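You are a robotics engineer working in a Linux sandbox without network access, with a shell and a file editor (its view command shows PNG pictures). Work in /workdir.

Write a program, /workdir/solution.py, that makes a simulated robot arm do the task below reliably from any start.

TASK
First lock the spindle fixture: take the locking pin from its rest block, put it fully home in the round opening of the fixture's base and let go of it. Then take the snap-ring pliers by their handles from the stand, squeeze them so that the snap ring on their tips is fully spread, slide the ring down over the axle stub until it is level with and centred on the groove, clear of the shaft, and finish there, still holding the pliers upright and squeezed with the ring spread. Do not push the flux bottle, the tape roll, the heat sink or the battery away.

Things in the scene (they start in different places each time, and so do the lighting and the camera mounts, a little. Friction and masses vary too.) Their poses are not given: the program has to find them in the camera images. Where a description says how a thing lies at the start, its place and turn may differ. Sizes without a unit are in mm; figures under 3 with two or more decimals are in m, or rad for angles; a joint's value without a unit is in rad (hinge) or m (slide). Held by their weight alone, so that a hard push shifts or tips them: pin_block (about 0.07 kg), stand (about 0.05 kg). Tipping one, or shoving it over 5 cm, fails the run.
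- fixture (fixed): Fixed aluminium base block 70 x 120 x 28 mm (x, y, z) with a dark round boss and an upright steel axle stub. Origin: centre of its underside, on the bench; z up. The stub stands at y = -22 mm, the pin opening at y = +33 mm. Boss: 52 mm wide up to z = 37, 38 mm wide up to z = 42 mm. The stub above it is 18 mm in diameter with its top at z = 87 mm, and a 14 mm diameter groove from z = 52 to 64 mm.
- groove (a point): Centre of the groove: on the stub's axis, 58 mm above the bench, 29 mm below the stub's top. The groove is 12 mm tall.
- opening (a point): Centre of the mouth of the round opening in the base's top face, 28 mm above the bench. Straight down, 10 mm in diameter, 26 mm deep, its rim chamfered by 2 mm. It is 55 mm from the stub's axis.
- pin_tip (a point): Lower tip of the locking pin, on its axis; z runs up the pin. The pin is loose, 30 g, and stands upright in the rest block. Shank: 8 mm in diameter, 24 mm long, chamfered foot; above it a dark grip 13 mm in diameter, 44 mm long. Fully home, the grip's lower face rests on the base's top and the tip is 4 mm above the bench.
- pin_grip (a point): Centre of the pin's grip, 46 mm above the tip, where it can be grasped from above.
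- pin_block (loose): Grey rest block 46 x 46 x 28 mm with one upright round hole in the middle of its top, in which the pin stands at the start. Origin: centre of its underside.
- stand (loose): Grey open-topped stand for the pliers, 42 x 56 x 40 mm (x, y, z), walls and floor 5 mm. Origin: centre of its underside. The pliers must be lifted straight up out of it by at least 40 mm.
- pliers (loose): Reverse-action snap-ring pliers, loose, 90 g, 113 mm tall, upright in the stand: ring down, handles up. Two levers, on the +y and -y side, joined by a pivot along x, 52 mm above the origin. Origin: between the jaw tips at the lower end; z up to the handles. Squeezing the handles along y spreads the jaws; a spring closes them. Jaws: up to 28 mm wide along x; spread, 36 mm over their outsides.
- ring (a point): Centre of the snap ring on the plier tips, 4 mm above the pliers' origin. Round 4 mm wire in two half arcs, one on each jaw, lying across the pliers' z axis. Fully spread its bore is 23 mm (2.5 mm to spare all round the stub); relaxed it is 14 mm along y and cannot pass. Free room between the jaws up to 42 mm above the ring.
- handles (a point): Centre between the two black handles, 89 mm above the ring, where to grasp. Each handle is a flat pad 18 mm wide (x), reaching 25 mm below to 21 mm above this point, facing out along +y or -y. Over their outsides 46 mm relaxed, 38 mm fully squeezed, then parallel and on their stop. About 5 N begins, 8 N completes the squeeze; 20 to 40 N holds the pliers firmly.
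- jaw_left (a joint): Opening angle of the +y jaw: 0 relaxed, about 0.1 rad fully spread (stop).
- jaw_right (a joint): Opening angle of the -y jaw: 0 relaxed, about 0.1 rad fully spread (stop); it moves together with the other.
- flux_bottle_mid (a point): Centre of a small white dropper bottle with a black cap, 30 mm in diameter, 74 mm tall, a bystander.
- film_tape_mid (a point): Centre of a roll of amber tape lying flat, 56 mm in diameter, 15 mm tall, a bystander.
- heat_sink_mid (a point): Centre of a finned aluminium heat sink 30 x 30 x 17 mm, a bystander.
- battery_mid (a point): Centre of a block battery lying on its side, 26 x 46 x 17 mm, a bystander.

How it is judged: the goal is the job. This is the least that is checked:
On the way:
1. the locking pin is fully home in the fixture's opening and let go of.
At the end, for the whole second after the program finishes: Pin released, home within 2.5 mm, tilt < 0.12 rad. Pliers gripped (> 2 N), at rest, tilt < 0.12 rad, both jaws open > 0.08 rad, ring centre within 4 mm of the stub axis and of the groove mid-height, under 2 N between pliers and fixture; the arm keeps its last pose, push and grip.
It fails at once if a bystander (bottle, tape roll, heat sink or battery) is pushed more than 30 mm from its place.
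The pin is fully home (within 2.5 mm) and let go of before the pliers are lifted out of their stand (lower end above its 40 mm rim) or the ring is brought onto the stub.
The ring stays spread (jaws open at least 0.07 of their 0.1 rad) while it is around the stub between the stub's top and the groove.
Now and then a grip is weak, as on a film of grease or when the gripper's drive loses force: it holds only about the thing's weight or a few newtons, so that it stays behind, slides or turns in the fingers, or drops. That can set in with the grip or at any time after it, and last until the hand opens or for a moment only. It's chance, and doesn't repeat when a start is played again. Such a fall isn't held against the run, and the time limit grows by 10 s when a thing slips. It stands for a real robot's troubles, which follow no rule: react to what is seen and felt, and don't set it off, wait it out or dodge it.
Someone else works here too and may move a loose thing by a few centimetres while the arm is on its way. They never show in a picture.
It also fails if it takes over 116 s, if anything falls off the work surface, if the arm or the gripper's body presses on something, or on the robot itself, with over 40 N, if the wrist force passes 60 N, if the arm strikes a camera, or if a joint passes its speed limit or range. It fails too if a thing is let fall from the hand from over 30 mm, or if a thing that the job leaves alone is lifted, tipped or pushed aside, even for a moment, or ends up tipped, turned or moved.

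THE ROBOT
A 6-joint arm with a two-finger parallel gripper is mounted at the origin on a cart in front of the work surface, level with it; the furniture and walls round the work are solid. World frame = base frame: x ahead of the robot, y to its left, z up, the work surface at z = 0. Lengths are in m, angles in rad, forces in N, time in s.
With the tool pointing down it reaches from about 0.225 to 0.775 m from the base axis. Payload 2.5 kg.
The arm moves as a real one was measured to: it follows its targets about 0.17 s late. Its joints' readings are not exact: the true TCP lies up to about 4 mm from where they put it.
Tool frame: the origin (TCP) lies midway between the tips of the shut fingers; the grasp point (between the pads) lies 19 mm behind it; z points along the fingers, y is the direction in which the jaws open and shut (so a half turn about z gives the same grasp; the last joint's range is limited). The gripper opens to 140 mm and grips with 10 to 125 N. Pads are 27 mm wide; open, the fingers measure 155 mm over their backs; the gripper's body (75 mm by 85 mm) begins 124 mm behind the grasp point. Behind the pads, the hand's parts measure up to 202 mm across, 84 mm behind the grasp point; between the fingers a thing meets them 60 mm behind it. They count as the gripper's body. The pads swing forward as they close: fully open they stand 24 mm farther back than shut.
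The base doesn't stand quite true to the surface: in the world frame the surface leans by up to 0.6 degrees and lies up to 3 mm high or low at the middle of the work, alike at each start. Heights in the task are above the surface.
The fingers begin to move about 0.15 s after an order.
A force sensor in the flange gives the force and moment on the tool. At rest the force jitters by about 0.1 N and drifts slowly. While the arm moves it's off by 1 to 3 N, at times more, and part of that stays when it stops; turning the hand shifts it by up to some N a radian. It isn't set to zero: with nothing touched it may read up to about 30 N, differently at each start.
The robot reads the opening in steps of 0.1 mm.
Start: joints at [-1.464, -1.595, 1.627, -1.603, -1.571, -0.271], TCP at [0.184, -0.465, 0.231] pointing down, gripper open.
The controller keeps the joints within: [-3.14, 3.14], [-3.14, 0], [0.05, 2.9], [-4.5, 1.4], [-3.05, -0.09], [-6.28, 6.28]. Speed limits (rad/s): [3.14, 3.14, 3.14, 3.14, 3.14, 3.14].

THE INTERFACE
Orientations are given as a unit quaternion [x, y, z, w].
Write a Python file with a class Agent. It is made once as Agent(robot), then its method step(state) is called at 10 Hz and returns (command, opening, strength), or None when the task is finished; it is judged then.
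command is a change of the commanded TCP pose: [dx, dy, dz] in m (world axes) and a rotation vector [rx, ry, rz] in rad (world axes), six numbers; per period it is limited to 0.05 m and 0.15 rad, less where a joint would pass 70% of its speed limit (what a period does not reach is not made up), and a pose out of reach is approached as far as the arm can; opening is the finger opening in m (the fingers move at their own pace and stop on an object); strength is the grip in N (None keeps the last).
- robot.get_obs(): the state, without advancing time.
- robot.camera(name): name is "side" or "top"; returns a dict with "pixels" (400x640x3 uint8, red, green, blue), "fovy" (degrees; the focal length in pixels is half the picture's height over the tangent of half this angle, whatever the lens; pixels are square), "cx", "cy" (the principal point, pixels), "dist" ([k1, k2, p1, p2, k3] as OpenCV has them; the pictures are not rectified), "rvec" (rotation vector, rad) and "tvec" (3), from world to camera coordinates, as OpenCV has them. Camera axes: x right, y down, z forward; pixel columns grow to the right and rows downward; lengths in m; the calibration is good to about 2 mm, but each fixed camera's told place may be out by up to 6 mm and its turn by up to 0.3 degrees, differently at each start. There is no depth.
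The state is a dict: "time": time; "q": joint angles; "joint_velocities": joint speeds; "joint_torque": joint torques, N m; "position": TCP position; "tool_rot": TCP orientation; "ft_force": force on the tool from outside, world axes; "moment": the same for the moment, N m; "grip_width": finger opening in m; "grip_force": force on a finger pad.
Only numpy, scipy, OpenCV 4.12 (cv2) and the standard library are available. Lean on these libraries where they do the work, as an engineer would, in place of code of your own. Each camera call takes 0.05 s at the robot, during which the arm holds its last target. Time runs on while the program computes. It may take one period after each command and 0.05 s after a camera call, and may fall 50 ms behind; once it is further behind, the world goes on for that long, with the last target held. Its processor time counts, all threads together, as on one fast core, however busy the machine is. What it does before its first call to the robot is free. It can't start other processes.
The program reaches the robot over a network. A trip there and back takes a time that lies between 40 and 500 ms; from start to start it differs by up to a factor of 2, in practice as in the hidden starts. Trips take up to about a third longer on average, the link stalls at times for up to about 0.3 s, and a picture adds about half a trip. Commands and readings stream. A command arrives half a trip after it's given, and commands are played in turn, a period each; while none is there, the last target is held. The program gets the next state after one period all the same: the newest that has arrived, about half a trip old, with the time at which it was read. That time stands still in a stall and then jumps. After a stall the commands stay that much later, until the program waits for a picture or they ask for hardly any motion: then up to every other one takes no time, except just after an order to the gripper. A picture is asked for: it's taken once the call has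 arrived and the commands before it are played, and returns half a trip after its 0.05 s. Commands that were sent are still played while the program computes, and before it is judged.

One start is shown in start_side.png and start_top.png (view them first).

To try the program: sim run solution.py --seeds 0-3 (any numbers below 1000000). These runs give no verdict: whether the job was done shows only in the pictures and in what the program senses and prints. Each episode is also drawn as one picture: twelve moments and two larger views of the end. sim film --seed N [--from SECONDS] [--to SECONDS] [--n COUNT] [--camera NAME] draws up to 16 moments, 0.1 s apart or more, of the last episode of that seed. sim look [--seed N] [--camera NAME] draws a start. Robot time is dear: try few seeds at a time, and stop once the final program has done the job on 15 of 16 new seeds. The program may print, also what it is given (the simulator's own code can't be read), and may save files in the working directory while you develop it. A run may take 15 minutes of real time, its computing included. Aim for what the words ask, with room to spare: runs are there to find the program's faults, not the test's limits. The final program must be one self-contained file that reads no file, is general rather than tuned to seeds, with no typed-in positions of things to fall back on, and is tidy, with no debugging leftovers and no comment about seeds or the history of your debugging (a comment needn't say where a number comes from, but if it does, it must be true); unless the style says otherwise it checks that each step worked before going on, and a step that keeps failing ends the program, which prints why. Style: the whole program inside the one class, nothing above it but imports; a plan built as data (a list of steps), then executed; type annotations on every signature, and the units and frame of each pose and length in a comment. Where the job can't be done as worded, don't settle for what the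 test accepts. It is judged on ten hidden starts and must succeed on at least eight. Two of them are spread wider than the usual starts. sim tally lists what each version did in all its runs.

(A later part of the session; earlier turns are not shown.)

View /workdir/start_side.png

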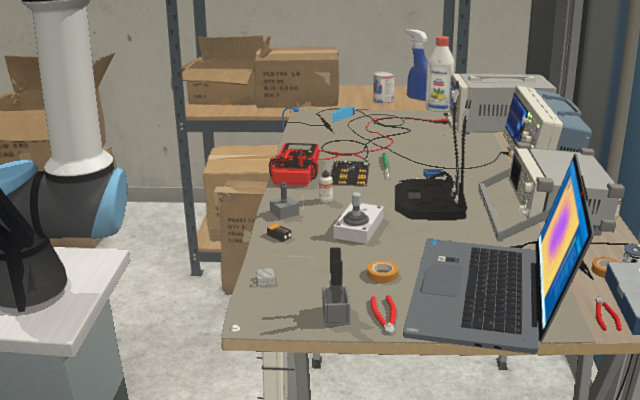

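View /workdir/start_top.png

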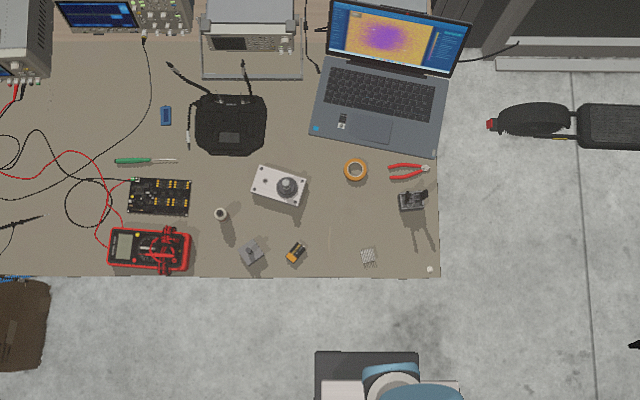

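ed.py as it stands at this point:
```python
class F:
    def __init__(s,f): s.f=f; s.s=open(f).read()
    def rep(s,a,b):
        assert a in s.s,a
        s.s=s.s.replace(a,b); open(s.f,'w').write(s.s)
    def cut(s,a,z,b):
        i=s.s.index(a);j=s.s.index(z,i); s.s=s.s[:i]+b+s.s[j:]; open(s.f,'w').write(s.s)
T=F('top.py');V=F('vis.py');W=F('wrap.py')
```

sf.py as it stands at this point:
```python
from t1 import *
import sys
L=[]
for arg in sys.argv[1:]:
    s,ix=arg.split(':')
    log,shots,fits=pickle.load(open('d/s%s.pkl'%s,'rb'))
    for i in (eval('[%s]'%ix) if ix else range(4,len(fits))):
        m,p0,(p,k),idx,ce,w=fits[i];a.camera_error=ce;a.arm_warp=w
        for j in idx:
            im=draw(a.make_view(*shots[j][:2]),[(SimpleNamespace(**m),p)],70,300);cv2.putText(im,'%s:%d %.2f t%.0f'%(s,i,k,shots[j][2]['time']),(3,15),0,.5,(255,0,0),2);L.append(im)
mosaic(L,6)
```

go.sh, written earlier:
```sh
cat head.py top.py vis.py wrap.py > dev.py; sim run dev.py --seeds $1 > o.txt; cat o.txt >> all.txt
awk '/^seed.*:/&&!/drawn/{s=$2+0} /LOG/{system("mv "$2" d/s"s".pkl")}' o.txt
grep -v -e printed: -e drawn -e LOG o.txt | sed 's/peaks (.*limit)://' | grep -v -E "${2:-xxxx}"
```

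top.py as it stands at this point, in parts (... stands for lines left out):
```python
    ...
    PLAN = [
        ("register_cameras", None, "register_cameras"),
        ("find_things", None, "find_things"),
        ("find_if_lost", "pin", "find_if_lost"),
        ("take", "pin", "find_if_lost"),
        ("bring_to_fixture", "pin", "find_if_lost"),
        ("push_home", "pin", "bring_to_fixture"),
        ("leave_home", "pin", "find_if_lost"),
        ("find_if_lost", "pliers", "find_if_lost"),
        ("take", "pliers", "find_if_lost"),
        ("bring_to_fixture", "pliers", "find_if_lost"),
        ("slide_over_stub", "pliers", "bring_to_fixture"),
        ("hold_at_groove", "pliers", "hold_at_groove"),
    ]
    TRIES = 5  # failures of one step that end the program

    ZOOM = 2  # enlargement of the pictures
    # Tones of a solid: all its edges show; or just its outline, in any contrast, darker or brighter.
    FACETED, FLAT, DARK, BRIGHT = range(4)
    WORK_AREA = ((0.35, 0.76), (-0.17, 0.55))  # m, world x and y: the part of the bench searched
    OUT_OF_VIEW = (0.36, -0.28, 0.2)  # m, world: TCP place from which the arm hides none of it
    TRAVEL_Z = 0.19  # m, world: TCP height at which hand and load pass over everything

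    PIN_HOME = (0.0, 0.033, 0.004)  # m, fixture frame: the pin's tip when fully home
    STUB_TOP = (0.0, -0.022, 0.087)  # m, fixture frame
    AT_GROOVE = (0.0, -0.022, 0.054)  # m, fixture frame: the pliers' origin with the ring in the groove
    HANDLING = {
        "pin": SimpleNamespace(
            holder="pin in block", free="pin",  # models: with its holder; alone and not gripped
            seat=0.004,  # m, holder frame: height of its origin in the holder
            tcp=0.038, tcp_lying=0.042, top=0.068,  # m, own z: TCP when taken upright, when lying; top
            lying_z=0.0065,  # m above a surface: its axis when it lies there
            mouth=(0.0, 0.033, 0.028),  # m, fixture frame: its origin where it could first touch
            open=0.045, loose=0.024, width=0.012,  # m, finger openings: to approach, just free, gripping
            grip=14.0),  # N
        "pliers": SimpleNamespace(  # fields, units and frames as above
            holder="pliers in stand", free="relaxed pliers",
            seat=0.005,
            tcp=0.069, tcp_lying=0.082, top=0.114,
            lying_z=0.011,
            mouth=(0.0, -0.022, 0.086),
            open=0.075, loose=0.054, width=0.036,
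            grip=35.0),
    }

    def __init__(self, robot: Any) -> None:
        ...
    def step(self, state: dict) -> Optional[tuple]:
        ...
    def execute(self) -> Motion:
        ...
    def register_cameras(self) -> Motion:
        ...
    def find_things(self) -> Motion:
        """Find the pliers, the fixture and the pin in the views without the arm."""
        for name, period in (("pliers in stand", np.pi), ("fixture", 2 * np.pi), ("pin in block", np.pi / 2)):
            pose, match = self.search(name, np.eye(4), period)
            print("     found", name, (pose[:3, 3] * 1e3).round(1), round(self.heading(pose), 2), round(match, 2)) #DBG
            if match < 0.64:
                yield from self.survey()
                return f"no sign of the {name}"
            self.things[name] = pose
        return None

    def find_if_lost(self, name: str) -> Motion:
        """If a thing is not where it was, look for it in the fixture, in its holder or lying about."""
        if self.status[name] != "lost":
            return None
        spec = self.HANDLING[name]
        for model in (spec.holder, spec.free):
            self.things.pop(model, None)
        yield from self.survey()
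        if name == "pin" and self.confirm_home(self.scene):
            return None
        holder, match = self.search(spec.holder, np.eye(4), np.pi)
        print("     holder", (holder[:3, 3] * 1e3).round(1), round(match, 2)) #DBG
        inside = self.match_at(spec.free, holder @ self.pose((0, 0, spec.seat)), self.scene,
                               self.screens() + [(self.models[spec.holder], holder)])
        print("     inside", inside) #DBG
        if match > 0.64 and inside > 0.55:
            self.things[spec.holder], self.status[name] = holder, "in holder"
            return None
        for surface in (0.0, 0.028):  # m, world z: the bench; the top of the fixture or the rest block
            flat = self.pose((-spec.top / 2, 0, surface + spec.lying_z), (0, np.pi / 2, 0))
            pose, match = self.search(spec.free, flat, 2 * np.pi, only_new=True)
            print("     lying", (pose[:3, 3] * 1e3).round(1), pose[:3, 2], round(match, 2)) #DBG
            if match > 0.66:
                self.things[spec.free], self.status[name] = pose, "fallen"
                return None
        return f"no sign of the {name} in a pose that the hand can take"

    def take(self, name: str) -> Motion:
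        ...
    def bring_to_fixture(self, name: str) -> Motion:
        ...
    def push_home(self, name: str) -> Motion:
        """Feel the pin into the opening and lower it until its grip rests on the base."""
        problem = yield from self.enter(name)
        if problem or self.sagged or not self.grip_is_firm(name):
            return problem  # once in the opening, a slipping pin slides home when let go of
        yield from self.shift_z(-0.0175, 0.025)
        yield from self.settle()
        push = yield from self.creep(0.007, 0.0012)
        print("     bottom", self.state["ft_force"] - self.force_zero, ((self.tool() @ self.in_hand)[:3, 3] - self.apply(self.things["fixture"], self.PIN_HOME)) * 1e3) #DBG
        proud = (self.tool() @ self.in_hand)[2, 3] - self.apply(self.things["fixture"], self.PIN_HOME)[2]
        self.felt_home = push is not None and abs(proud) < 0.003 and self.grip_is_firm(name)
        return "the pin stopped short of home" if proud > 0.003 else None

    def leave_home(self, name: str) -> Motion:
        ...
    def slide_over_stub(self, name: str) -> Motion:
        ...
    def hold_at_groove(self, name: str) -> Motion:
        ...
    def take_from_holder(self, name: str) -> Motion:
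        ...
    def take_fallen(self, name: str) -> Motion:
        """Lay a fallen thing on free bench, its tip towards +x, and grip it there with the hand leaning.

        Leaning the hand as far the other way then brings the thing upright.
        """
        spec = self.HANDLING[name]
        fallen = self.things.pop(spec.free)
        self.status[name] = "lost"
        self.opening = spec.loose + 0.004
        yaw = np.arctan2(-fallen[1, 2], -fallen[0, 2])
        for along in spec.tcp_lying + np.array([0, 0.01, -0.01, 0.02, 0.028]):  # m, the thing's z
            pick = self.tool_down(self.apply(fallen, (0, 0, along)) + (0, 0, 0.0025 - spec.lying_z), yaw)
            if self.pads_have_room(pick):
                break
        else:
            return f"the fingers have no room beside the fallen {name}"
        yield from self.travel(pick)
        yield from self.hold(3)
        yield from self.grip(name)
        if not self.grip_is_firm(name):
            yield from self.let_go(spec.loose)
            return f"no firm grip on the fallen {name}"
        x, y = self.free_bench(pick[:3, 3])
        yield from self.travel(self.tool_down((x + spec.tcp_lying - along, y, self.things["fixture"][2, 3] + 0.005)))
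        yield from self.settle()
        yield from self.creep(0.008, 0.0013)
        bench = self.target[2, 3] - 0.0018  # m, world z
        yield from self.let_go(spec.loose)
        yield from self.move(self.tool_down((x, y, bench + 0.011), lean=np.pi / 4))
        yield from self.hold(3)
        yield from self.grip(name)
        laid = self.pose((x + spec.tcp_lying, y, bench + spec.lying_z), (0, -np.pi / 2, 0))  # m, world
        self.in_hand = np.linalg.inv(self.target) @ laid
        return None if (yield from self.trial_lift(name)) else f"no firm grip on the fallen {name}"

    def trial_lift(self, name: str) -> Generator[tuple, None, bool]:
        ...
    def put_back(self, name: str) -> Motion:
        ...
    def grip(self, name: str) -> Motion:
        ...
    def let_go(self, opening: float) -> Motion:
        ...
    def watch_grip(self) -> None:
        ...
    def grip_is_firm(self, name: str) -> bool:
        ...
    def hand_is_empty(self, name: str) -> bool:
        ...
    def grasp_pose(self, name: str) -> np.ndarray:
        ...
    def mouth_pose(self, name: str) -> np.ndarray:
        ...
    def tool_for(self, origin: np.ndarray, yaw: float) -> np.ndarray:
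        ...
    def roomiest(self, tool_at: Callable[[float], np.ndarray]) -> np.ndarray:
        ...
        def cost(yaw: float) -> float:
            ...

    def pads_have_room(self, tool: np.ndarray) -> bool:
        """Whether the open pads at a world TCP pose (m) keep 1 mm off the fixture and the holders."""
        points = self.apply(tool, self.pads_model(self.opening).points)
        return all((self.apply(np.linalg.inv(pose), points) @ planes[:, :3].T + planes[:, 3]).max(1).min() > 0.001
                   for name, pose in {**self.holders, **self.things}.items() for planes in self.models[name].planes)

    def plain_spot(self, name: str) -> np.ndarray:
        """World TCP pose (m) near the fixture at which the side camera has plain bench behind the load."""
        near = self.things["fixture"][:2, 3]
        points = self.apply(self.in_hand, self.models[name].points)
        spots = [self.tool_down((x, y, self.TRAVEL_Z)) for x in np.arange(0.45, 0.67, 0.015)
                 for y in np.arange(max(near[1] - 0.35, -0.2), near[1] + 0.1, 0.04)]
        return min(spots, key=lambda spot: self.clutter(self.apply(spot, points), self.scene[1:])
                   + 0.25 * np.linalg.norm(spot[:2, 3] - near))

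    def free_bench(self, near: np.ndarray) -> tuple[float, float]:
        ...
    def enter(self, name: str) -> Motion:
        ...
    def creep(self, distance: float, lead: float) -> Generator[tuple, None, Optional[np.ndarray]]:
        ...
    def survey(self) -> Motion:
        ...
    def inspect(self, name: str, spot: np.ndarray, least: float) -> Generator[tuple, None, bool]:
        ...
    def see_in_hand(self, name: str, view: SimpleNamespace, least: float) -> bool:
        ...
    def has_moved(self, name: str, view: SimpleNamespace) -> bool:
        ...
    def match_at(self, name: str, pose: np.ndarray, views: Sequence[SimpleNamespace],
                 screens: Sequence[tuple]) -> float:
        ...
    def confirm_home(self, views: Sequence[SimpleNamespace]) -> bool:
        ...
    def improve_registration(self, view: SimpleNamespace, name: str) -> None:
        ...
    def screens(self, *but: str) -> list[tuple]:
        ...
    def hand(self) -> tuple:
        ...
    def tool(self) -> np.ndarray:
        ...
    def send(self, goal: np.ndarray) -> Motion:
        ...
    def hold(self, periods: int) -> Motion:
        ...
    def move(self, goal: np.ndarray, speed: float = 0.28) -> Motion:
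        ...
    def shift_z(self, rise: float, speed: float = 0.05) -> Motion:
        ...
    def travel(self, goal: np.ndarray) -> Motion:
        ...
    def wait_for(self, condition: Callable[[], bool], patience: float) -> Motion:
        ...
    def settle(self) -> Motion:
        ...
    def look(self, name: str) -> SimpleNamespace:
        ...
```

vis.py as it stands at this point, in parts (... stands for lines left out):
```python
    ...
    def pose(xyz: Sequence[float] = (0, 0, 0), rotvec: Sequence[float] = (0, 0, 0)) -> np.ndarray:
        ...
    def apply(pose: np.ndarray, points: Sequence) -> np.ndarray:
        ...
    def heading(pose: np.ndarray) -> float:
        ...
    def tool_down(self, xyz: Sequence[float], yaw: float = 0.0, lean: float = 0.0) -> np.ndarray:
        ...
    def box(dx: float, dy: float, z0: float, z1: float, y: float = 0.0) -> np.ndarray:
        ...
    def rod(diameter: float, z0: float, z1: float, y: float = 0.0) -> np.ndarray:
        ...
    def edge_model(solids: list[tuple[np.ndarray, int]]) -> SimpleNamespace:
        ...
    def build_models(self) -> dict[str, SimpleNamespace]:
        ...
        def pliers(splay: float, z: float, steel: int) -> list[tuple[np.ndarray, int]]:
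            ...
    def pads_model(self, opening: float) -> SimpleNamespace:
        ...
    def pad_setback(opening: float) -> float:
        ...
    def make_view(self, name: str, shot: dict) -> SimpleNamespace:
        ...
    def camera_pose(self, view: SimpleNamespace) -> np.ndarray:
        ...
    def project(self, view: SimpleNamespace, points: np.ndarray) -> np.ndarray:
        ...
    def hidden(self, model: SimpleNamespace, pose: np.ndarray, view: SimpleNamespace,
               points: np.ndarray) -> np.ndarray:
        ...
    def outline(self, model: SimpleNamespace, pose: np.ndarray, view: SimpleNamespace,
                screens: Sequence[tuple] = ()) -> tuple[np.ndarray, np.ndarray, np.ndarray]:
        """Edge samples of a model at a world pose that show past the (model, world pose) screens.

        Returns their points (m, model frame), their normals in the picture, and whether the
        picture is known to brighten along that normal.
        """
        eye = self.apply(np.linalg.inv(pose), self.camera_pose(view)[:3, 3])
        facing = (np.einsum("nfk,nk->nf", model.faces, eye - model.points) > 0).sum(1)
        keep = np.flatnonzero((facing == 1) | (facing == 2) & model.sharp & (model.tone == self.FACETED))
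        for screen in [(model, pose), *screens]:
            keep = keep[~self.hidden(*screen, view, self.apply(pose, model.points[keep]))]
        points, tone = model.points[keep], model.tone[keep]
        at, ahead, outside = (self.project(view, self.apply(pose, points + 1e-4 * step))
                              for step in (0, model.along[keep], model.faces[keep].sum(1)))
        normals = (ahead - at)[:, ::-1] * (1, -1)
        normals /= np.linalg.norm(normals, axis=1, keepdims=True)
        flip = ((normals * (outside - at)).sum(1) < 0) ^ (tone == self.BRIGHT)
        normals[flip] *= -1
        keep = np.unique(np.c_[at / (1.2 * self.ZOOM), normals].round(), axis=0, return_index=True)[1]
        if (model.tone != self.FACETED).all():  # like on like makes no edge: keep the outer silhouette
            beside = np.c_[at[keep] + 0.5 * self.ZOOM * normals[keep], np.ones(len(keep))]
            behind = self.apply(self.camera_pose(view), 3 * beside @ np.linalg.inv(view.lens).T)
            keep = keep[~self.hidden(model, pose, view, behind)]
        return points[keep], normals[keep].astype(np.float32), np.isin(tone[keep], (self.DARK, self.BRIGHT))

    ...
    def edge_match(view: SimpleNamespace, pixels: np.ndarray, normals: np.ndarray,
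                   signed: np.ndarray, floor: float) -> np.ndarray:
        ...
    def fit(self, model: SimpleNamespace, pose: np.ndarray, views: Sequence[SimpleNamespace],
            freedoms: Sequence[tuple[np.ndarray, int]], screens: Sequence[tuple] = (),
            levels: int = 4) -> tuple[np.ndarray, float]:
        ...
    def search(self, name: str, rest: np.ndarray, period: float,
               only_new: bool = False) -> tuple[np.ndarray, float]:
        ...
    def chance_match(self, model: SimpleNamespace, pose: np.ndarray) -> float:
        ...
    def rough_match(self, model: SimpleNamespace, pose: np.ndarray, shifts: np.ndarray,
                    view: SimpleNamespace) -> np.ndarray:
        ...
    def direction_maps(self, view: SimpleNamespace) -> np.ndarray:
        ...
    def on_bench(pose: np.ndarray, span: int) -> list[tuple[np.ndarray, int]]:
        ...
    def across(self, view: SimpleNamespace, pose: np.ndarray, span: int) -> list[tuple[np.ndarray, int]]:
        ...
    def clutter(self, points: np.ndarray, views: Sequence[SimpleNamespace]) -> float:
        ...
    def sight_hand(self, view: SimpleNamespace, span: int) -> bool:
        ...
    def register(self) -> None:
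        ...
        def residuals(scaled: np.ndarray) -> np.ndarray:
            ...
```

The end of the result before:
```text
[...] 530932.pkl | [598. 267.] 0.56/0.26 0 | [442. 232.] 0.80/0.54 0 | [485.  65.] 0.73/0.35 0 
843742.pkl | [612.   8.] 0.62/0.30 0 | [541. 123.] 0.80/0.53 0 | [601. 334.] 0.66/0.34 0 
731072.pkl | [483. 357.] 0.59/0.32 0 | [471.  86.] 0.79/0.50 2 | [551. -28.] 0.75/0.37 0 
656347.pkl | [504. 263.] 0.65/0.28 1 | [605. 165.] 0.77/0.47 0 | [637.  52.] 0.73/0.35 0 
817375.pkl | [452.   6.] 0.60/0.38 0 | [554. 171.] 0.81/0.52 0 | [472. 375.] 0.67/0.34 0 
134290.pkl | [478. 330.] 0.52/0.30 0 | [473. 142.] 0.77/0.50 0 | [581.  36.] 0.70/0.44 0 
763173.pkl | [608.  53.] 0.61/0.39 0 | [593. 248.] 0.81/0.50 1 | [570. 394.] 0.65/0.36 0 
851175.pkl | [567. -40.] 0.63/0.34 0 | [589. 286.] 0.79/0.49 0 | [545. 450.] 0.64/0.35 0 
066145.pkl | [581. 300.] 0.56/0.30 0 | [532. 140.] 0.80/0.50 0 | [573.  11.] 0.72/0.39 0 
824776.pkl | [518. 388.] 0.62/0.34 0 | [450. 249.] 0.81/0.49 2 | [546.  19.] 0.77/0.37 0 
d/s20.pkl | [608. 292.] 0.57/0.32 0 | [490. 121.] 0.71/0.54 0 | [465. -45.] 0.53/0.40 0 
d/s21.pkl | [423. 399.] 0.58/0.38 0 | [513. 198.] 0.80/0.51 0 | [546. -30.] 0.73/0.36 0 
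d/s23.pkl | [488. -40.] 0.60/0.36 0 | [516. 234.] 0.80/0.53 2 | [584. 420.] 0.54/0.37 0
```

```bash
cd /workdir; python3 - <<'E'
from ed import *
T.rep("if match < 0.64:","if match < self.FOUND:");T.rep("match > 0.64 and inside > 0.55","match > self.FOUND and inside > 0.52");T.rep("if match > 0.66:","if match > self.FOUND:")
T.rep("    WORK_AREA =","    FOUND = 0.43  # least match beyond chance at which a search has found its thing\n    WORK_AREA =")
E
DROP="('pliers',14,5,.06)" bash go.sh 24-27 'sight|- done|GRIP'; python3 - <<'E'
import cv2,glob,numpy as np
cv2.imwrite('/workdir/pics/z.png',np.vstack([cv2.imread(glob.glob('/workdir/pics/film_*_%d.png'%s)[-1])[675:] for s in range(24,28)]))
E
```

View /workdir/pics/z.png

```text
seed 24: ran (59.43 s, 10.26 s of it while the program computed)
   {'wrist_N': 18.38, 'joint_speed': 0.4}
         found pliers in stand [478.   51.5  -0.9] 0.36 0.58
         found fixture [605.  106.3  -0.2] 0.01 0.78
         found pin in block [508.6 313.6  -1.8] 1.39 0.74
         still [0.  1.5 0. ] 0.9 0.87
         in hand [-0.7 -0.   1.8] 0.56 [-0.  -0.   2.5] -0.01 0.91
         enter None [-0.1  0.4  0.4]
         bottom [-2.2  -0.17  8.25] [0.41 0.02 2.57]
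         home 0.93 [0.86 0.45 0.41 0.36 0.36 0.29 0.41] True
         still [-0.  0.  0.] 0.81 0.78
    41.4 s, bring_to_fixture: the pliers slipped out of the hand.
         holder [473.   49.1  -1.6] 0.33
         inside 0.17218677699565887
         lying [499.   55.5  10.1] [0.97 0.25 0.  ] 0.55
    45.2 s, take: the fingers have no room beside the fallen pliers.
         holder [471.5  54.   -4.5] 0.32
         inside 0.2756386399269104
         lying [498.7  55.7  10.1] [0.97 0.25 0.  ] 0.55
    48.0 s, take: the fingers have no room beside the fallen pliers.
         holder [477.4  51.5  -1.6] 0.32
         inside 0.15599194169044495
         lying [499.1  55.   10.4] [0.97 0.26 0.  ] 0.55
    50.9 s, take: the fingers have no room beside the fallen pliers.
         holder [471.7  54.3  -4.6] 0.32
         inside 0.2708374261856079
         lying [499.1  55.   10.4] [0.97 0.26 0.  ] 0.55
    53.9 s, take: the fingers have no room beside the fallen pliers.
         holder [471.5  54.3  -4.6] 0.32
         inside 0.257910892367363
         lying [498.8  55.5  10.2] [0.97 0.25 0.  ] 0.56
    56.6 s, take: the fingers have no room beside the fallen pliers.
    Giving up: take has failed 5 times.
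seed 25: ran (63.99 s, 13.38 s of it while the program computed)
   {'wrist_N': 15.93, 'joint_speed': 0.43}
         found pliers in stand [420.3 -36.5   1.4] 0.19 0.59
         found fixture [530.5   8.5   2.3] -0.13 0.78
         found pin in block [489.5 287.3  -0.6] 0.49 0.71
         still [-0.  0.  0.] 0.87 0.87
         in hand [-1.3  0.   0.4] 0.68 [-3.   0.   0.7] 0.09 0.86
         enter None [-0.9  0.4  0.6]
         bottom [-3.46  0.57  9.24] [ 0.03 -0.02 -0.68]
         home 0.94 [0.74 0.61 0.63 0.56 0.52 0.49 0.52] True
         still [0. 0. 0.] 0.75 0.78
    42.9 s, bring_to_fixture: the pliers slipped out of the hand.
         holder [413.7 -38.5   0. ] 0.36
         inside 0.17872297763824463
         lying [482.5 -17.5  16. ] [-0.68  0.73  0.  ] 0.37
         lying [553.7 -31.3  33.7] [0.02 1.   0.  ] 0.33
    46.3 s, find_if_lost: no sign of the pliers in a pose that the hand can take.
         holder [413.7 -38.6   0.1] 0.34
         inside 0.1691138744354248
         lying [479.  -20.1  10.1] [-0.65  0.76  0.  ] 0.37
         lying [438.5 -40.7  40.6] [0.95 0.32 0.  ] 0.38
    49.9 s, find_if_lost: no sign of the pliers in a pose that the hand can take.
         holder [412.9 -34.5  -2.6] 0.34
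         inside 0.11412018164992332
         lying [482.2 -17.   16. ] [-0.68  0.73  0.  ] 0.38
         lying [404.   10.5  34. ] [ 0.17 -0.99  0.  ] 0.32
    53.4 s, find_if_lost: no sign of the pliers in a pose that the hand can take.
         holder [414.  -38.5   0. ] 0.36
         inside 0.17198798060417175
         lying [482.4 -17.6  16.1] [-0.68  0.73  0.  ] 0.39
         lying [441.8 -16.6  41.4] [1.   0.04 0.  ] 0.33
    57.1 s, find_if_lost: no sign of the pliers in a pose that the hand can take.
         holder [413.8 -38.5   0. ] 0.35
         inside 0.1669468954205513
         lying [482.5 -17.5  16. ] [-0.68  0.73  0.  ] 0.39
         lying [390.9  51.9  39. ] [ 0.16 -0.99  0.  ] 0.32
    60.4 s, find_if_lost: no sign of the pliers in a pose that the hand can take.
    Giving up: find_if_lost has failed 5 times.
seed 26: stopped at 56.55 s: the force at the wrist passed 60 N (56.55 s, 4.42 s of it while the program computed)
   {'wrist_N': 69.52, 'joint_speed': 0.43}
         found pliers in stand [428.3 409.7  -3.4] 0.12 0.58
         found fixture [539.6 154.6  -0.2] 0.22 0.81
         found pin in block [489.   32.8  -0.4] -0.03 0.73
         still [0.  0.5 0. ] 0.91 0.84
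         in hand [0.2 0.  1.1] 0.94 [0.2 0.  1.2] 0.0 0.93
         enter None [ 0.8 -0.5  0.8]
         bottom [-0.69 -1.12  4.71] [0.19 0.01 0.31]
         home 0.95 [0.9  0.52 0.62 0.55 0.51 0.49 0.45] True
         still [ 0.  -0.2  0. ] 0.74 0.73
    46.2 s, bring_to_fixture: the pliers slipped out of the hand.
         holder [428.5 408.6  -2.8] 0.36
         inside 0.18835149705410004
         lying [458.5 314.4  10. ] [ 0.18 -0.98  0.  ] 0.69
seed 27: ran (81.88 s, 4.49 s of it while the program computed)
   {'wrist_N': 11.31, 'joint_speed': 0.53}
         found pliers in stand [595.9  99.2  -0.1] 0.21 0.6
         found fixture [580.8 248.8  -0.4] -0.17 0.78
         found pin in block [460.6 414.   -0.6] -0.06 0.65
         still [ 0.2 -0.2  0. ] 0.74 0.7
         in hand [-1.6 -0.   0.3] 0.78 [-0.7  0.  -0.7] -0.045 0.66
         enter None [-0.1  0.7  1.6]
         bottom [-2.   -0.32  8.76] [ 0.36  0.1  -0.01]
         home 0.94 [0.86 0.61 0.36 0.23 0.45 0.53 0.46] True
         still [-0.2 -0.3  0. ] 0.78 0.77
    41.2 s, bring_to_fixture: the pliers slipped out of the hand.
         holder [596.7  92.1   0. ] 0.34
         inside 0.14189845137298107
         lying [575.4 149.8   9.2] [1.   0.04 0.  ] 0.66
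         in hand [-0.2  0.   1. ] 0.86 [1.4 0.  0.8] -0.05 0.86
         enter None [0.1 0.7 0.1]
         in hand [-1.7  0.  -1.1] 0.82 [-2.   0.  -4.5] 0.05 0.83
         end [ 0.42  0.14 -0.38] [-0.6   1.64 -1.12]
    Done: the pin is home and the spread ring is held at the groove.
4 run
```

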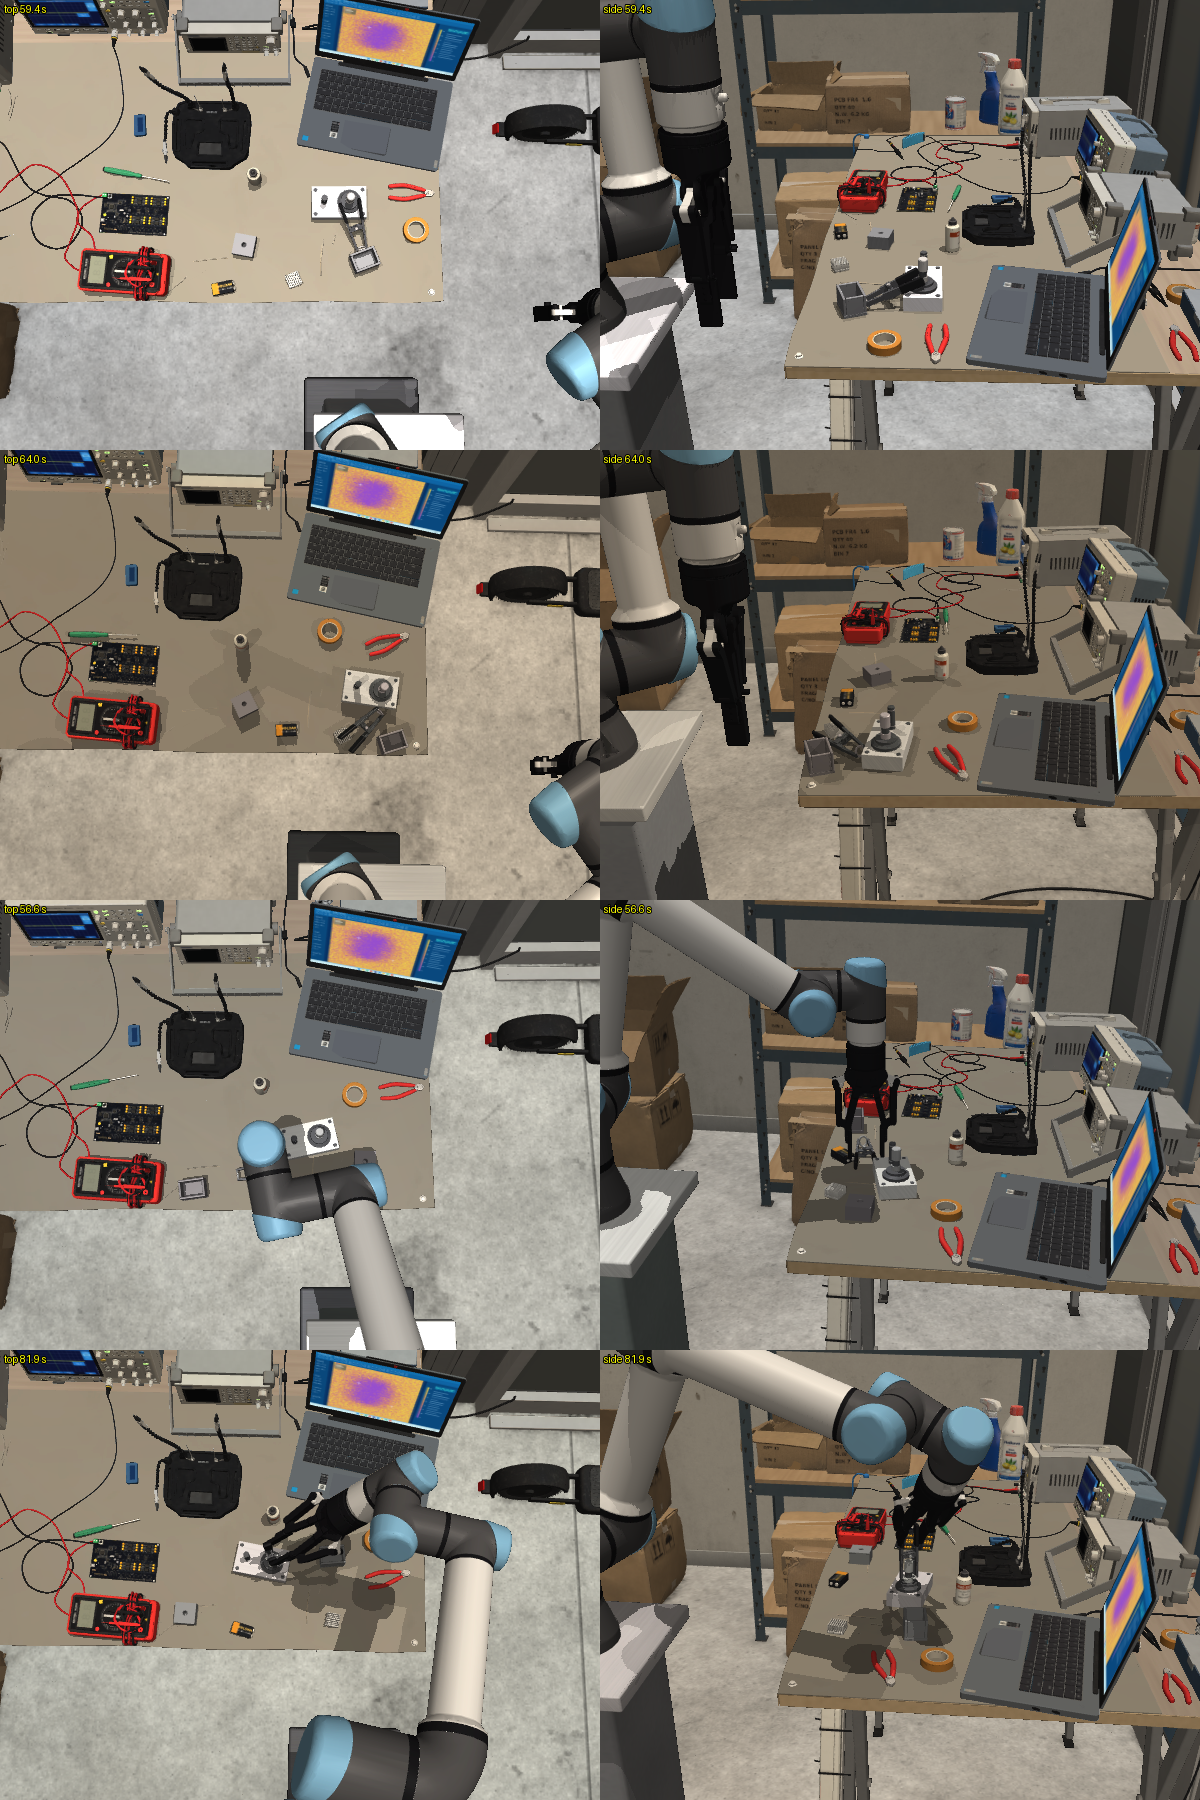

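```bash
cd /workdir; sed -i 's/,70,300)/,int(os.environ.get("R",70)),300)/; s/^import sys/import sys,os/' sf.py; R=40 python3 sf.py 24:11,13,14 25:11,13,14 27:11,12,13,14
```

View /workdir/pics/z.png

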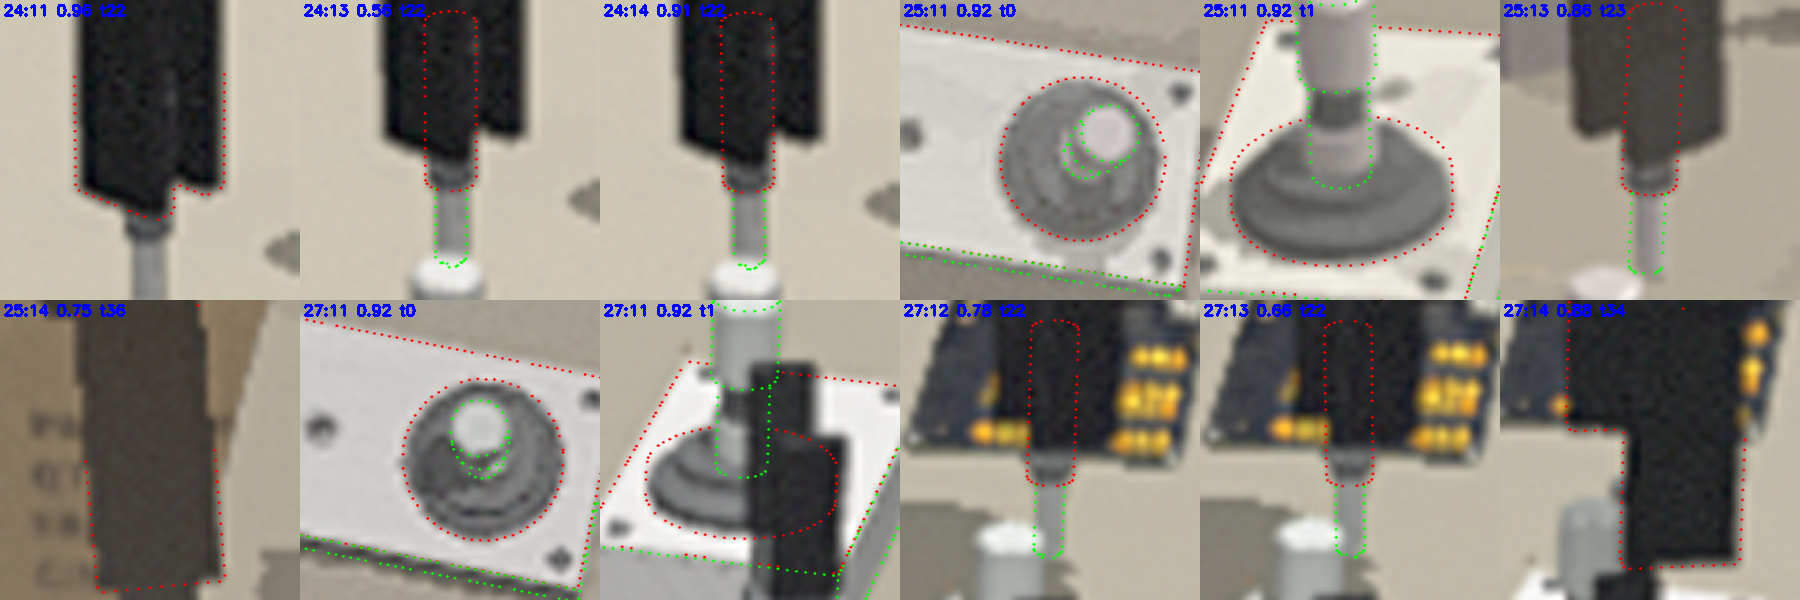

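```bash
cd /workdir; python3 - <<'E'
from ed import *
V.cut("        if (model.tone != self.FACETED).all():","        return points[keep], normals","""        beside = np.c_[at + 0.6 * self.ZOOM * normals, np.ones(len(at))]
        behind = self.apply(self.camera_pose(view), 3 * beside @ np.linalg.inv(view.lens).T)  # m, world
        for other, other_pose in [(model, pose), *screens]:
            if (other.tone != self.FACETED).all():  # an edge does not show against its own shade
                keep = keep[~self.hidden(other, other_pose, view, behind[keep])]
""")
T.rep("abs(proud) < 0.003","abs(proud) < 0.004");T.rep("proud > 0.003","proud > 0.004");T.rep("-0.0175","-0.017");T.rep("creep(0.007, 0.0012)","creep(0.0075, 0.0013)")
T.rep('''                self.things[spec.free], self.status[name] = pose, "fallen"
''','''                propped = 0.05 * np.array([-spec.top / 2, 0, 0, 0, 1, 0])  # m and rad, own frame: one end up
                freedoms = [(0.002 * axis, span) for axis, span in zip(np.eye(6), (8, 1, 1))] + [(propped, 8)]
                tilted, match = self.fit(self.models[spec.free], pose, self.scene, freedoms, self.screens())
                print("     tilted", (tilted[:3, 3] * 1e3).round(1), tilted[:3, 2], match, self.match_at(spec.free, pose, self.scene, self.screens())) #DBG
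                if match > self.match_at(spec.free, pose, self.scene, self.screens()) + 0.05:
                    pose = tilted
                self.things[spec.free], self.status[name] = pose, "fallen"
''')
T.rep("        yaw = np.arctan2(-fallen[1, 2], -fallen[0, 2])\n","        square = self.pose(rotvec=(0, np.pi / 2, 0))  # the tool in the thing's frame, whose x points down\n")
T.rep("pick = self.tool_down(self.apply(fallen, (0, 0, along)) + (0, 0, 0.0025 - spec.lying_z), yaw)","pick = fallen @ self.pose((spec.lying_z - 0.0025, 0, along)) @ square")
T.rep("lying_z=0.011","lying_z=0.01")
T.cut('        """Whether the open pads at a world','    def plain_spot','''        """Whether the open pads at a world TCP pose (m) miss the known things and stand on bare bench."""
        points = self.apply(tool, self.pads_model(self.opening).points)
        for name, pose in {**self.holders, **self.things}.items():
            local = self.apply(np.linalg.inv(pose), points)
            if any((local @ planes[:, :3].T + planes[:, 3]).max(1).min() < 0.001
                   for planes in self.models[name].planes):
                return False
        u, v = self.project(self.first_top, points[points[:, 2] < 0.018]).astype(int).T
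        shade = self.first_top.image[v, u].min(1) / self.first_top.median
        return np.count_nonzero((shade < 0.35) | (shade > 1.35)) < 4

''')
E
bash go.sh 100-115 'sight|- done|found|still|enter None|home [0-9]'
```

```text
seed 100: ran (55.43 s, 3.56 s of it while the program computed)
   {'wrist_N': 12.54, 'joint_speed': 0.43}
         in hand [-0.   0.   0.3] 0.92 [-0.2 -0.   0.3] 0.015 0.92
         bottom [-0.67  0.54  5.59] [ 0.27  0.   -0.75]
         in hand [-0.5  0.   2.2] 0.89 [-0.2  0.   2. ] -0.005 0.88
         in hand [-0.   0.  -0.8] 0.89 [ 0.   0.  -0.8] -0.0 0.9
         end [ 0.25 -0.31 -0.34] [ 0.    0.   -0.75]
    Done: the pin is home and the spread ring is held at the groove.
seed 101: ran (47.56 s, 3.31 s of it while the program computed)
   {'wrist_N': 13.18, 'joint_speed': 0.48}
         in hand [-0.1  0.   2. ] 0.81 [1.9 0.  1.6] -0.03 0.84
         bottom [-2.89 -0.33  7.71] [0.19 0.05 1.43]
         in hand [-0.4  0.  -0.3] 0.85 [-0.7  0.   0. ] 0.01 0.86
         in hand [0.1 0.  0.6] 0.87 [0.9 0.  0.7] -0.03 0.85
         end [-0.3   0.14 -0.29] [0.12 0.   0.62]
    Done: the pin is home and the spread ring is held at the groove.
seed 102: ran (49.13 s, 3.24 s of it while the program computed)
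   {'wrist_N': 14.67, 'joint_speed': 0.39}
         in hand [-0.9  0.   2.8] 0.93 [-1.2  0.   3.2] 0.015 0.93
         bottom [-2.78 -1.77 10.92] [ 0.51  0.03 -1.38]
         in hand [-0.6  0.   1.8] 0.9 [-0.7  0.   1.7] 0.005 0.9
         in hand [-0.1 -0.  -1.3] 0.85 [ 0.1  0.  -1. ] -0.015 0.86
         end [-0.07 -0.02  0.16] [-0.12 -0.   -1.25]
    Done: the pin is home and the spread ring is held at the groove.
seed 103: ran (48.54 s, 3.48 s of it while the program computed)
   {'wrist_N': 14.24, 'joint_speed': 0.39}
         in hand [-0.  -0.   1.4] 0.93 [0.  0.  1.3] -0.005 0.93
         bottom [-1.58 -0.93  6.55] [0.23 0.   0.41]
         in hand [-0.5  0.   2.7] 0.88 [-1.   0.   3.5] 0.02 0.88
         in hand [0.2 0.  0.1] 0.85 [-18.3   0.  -22.3] 0.11 0.66
         end [-0.11  0.62  0.44] [0.25 0.   0.12]
    Done: the pin is home and the spread ring is held at the groove.
seed 104: ran (59.88 s, 3.14 s of it while the program computed)
   {'wrist_N': 10.9, 'joint_speed': 0.39}
         in hand [ 0.9 -0.   0.3] 0.84 [ 1.1 -0.   0.5] -0.015 0.84
         bottom [-1.34  0.1   5.1 ] [ 0.28  0.05 -0.27]
         in hand [0.8 0.  2. ] 0.75 [ -0.    0.  -19.5] 0.035 0.67
         in hand [0.5 0.  2.4] 0.91 [0.5 0.  2.5] -0.005 0.91
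         in hand [-0.1 -0.  -1.1] 0.87 [ 0.3  0.  -2. ] -0.015 0.87
         end [ 0.16 -0.55 -0.31] [-0.12 -0.   -1.12]
    Done: the pin is home and the spread ring is held at the groove.
seed 105: ran (55.68 s, 3.25 s of it while the program computed)
   {'wrist_N': 14.9, 'joint_speed': 0.39}
         in hand [-0.9  0.   2.7] 0.89 [-1.5  0.   5. ] 0.055 0.9
         bottom [-2.55  0.43  9.5 ] [ 0.18  0.03 -0.03]
         in hand [-0.6  0.   2.8] 0.85 [-1.5  0.   1.5] 0.04 0.84
         in hand [ 0.3  0.  -1.1] 0.84 [-0.3  0.  -7. ] 0.02 0.83
         end [-0.26 -0.29  0.18] [ 0.25 -0.   -1.12]
    Done: the pin is home and the spread ring is held at the groove.
seed 106: ran (67.17 s, 3.4 s of it while the program computed)
   {'wrist_N': 13.16, 'joint_speed': 0.4}
    21.0 s, take: no firm grip on the pin.
         in hand [ 0.5  0.  -0.1] 0.92 [ 1.1  0.  -0. ] -0.035 0.91
         bottom [-1.08  0.02  7.34] [ 0.35  0.08 -1.16]
         in hand [-0.1  0.   1.3] 0.83 [-0.3  0.   1.2] 0.015 0.83
         in hand [0. 0. 0.] 0.82 [-0.2 -0.   0.5] 0.005 0.82
         end [-0.64 -0.35  0.36] [-0.  0. -0.]
    Done: the pin is home and the spread ring is held at the groove.
seed 107: ran (50.49 s, 3.44 s of it while the program computed)
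   {'wrist_N': 11.65, 'joint_speed': 0.41}
         in hand [-0.5  0.   0.8] 0.92 [-0.4 -0.   0.7] -0.005 0.92
         bottom [-1.75  0.14  6.36] [0.3  0.03 0.15]
         in hand [ 0.6 -0.   2.5] 0.89 [ 0.3 -0.   2.4] 0.01 0.89
         in hand [ 0.1 -0.  -0.3] 0.87 [-0.4  0.  -0.3] 0.02 0.89
         end [ 0.01 -0.78  0.28] [ 0.13  0.   -0.25]
    Done: the pin is home and the spread ring is held at the groove.
seed 108: ran (51.68 s, 3.07 s of it while the program computed)
   {'wrist_N': 15.54, 'joint_speed': 0.4}
         in hand [0.5 0.  2.1] 0.85 [0.9 0.  2.2] -0.025 0.85
         bottom [-1.77  1.75  9.68] [ 0.21  0.38 -1.13]
         in hand [-0.6  0.   1.8] 0.86 [-0.6  0.   1.5] 0.0 0.85
         in hand [ 0.5 -0.  -1.2] 0.83 [ 0.9  0.  -1.3] -0.015 0.84
         end [-0.28  0.24  1.05] [ 0.5  -0.   -1.25]
    Done: the pin is home and the spread ring is held at the groove.
seed 109: ran (68.48 s, 4.35 s of it while the program computed)
   {'wrist_N': 15.04, 'joint_speed': 0.35}
         in hand [-1.5  0.   0.9] 0.86 [-3.4  0.   0.5] 0.095 0.85
         bottom [-4.14 -2.81  8.94] [-0.07 -0.25  1.04]
    40.5 s, take: someone has moved the pliers.
         holder [498.8 331.8  -4.5] 0.54
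         inside 0.7278912663459778
         in hand [-0.4  0.   2.8] 0.87 [-1.3  0.   4.3] 0.035 0.9
         in hand [0.1 0.  1.1] 0.85 [-0.4  0.   1.2] 0.025 0.84
         end [0.43 0.08 0.59] [0.13 0.   1.13]
    Done: the pin is home and the spread ring is held at the groove.
seed 110: ran (62.3 s, 3.78 s of it while the program computed)
   {'wrist_N': 11.25, 'joint_speed': 0.41}
         in hand [1.3 0.  0.7] 0.44 [12.7  0.   2.6] -0.03 0.43
         in hand [0.1 0.  1.4] 0.79 [ 0.2 -0.   1.2] -0.0 0.81
         bottom [-1.61  0.08  7.27] [0.34 0.1  0.47]
         in hand [-0.1 -0.  -0.9] 0.75 [ 1.2 -0.  -4. ] -0.025 0.77
         in hand [-0.4 -0.   1.5] 0.91 [-0.5 -0.   1.5] 0.01 0.91
         in hand [ 0.1 -0.  -0.9] 0.88 [ 0. -0. -1.] 0.005 0.88
         end [-0.82 -0.79  0.58] [ 0.12 -0.   -0.88]
    Done: the pin is home and the spread ring is held at the groove.
seed 111: ran (53.43 s, 3.52 s of it while the program computed)
   {'wrist_N': 12.64, 'joint_speed': 0.43}
         in hand [-0.1  0.   1. ] 0.8 [7.4 0.  1.5] -0.252 0.82
         bottom [-1.24 -0.36  4.53] [ 0.18  0.13 -0.07]
         in hand [-0.2  0.   0.9] 0.79 [-0.7  0.   1. ] 0.015 0.8
         in hand [0.5 0.  1.6] 0.89 [0.7 0.  1.5] -0.005 0.88
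         end [ 0.3   0.24 -0.37] [0.5  0.   1.62]
    Done: the pin is home and the spread ring is held at the groove.
seed 112: ran (54.93 s, 3.04 s of it while the program computed)
   {'wrist_N': 20.88, 'joint_speed': 0.36}
         in hand [-2.1  0.   0.8] 0.8 [-1.5  0.   1. ] -0.045 0.81
         bottom [-5.6  -0.56  8.82] [-0.17 -0.06  0.08]
         in hand [-0.8  0.   2.8] 0.89 [-1.   0.   3.7] 0.015 0.92
         in hand [ 0.5  0.  -0.2] 0.91 [0.9 0.  0. ] -0.01 0.91
         end [ 0.06 -0.04 -0.6 ] [ 0.5   0.   -0.25]
    Done: the pin is home and the spread ring is held at the groove.
seed 113: ran (51.92 s, 3.12 s of it while the program computed)
   {'wrist_N': 11.26, 'joint_speed': 0.45}
         in hand [-0.6 -0.   2.1] 0.87 [-0.9  0.   2. ] 0.02 0.87
         bottom [-1.58 -0.7   7.15] [0.34 0.08 0.99]
         in hand [-1.  -0.   1.7] 0.85 [-1.9  0.   1.5] 0.035 0.87
         in hand [ 0.4  0.  -1. ] 0.89 [ 0.5  0.  -1.3] -0.01 0.87
         end [-0.16 -0.28 -0.25] [ 0.37  0.   -1.  ]
    Done: the pin is home and the spread ring is held at the groove.
seed 114: ran (50.93 s, 3.17 s of it while the program computed)
   {'wrist_N': 13.59, 'joint_speed': 0.35}
         in hand [0.6 0.  1. ] 0.94 [-0.  -0.   1.3] 0.035 0.93
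         bottom [-1.44 -0.07  9.88] [ 0.53  0.01 -1.29]
         in hand [ 0.2 -0.   2.5] 0.9 [ 0.2 -0.   2.3] 0.005 0.9
         in hand [ 0.4  0.  -0.5] 0.79 [ -2.2   0.  -26.6] -0.05 0.71
         end [0.24 0.64 0.23] [ 0.38 -0.   -0.5 ]
    Done: the pin is home and the spread ring is held at the groove.
seed 115: ran (53.88 s, 3.2 s of it while the program computed)
   {'wrist_N': 23.68, 'joint_speed': 0.4}
         in hand [-0.8  0.   1.8] 0.79 [0.  0.  1.5] -0.03 0.78
         bottom [-8.3  -1.38 15.94] [-0.04 -0.09  0.75]
         in hand [-0.5  0.   2. ] 0.89 [-1.2  0.   1.5] 0.02 0.89
         in hand [-0.1  0.  -0.4] 0.78 [-11.   0.   7.] 0.06 0.73
         end [ 0.18 -0.39  0.43] [-0.12  0.   -0.38]
    Done: the pin is home and the spread ring is held at the groove.
16 run
```

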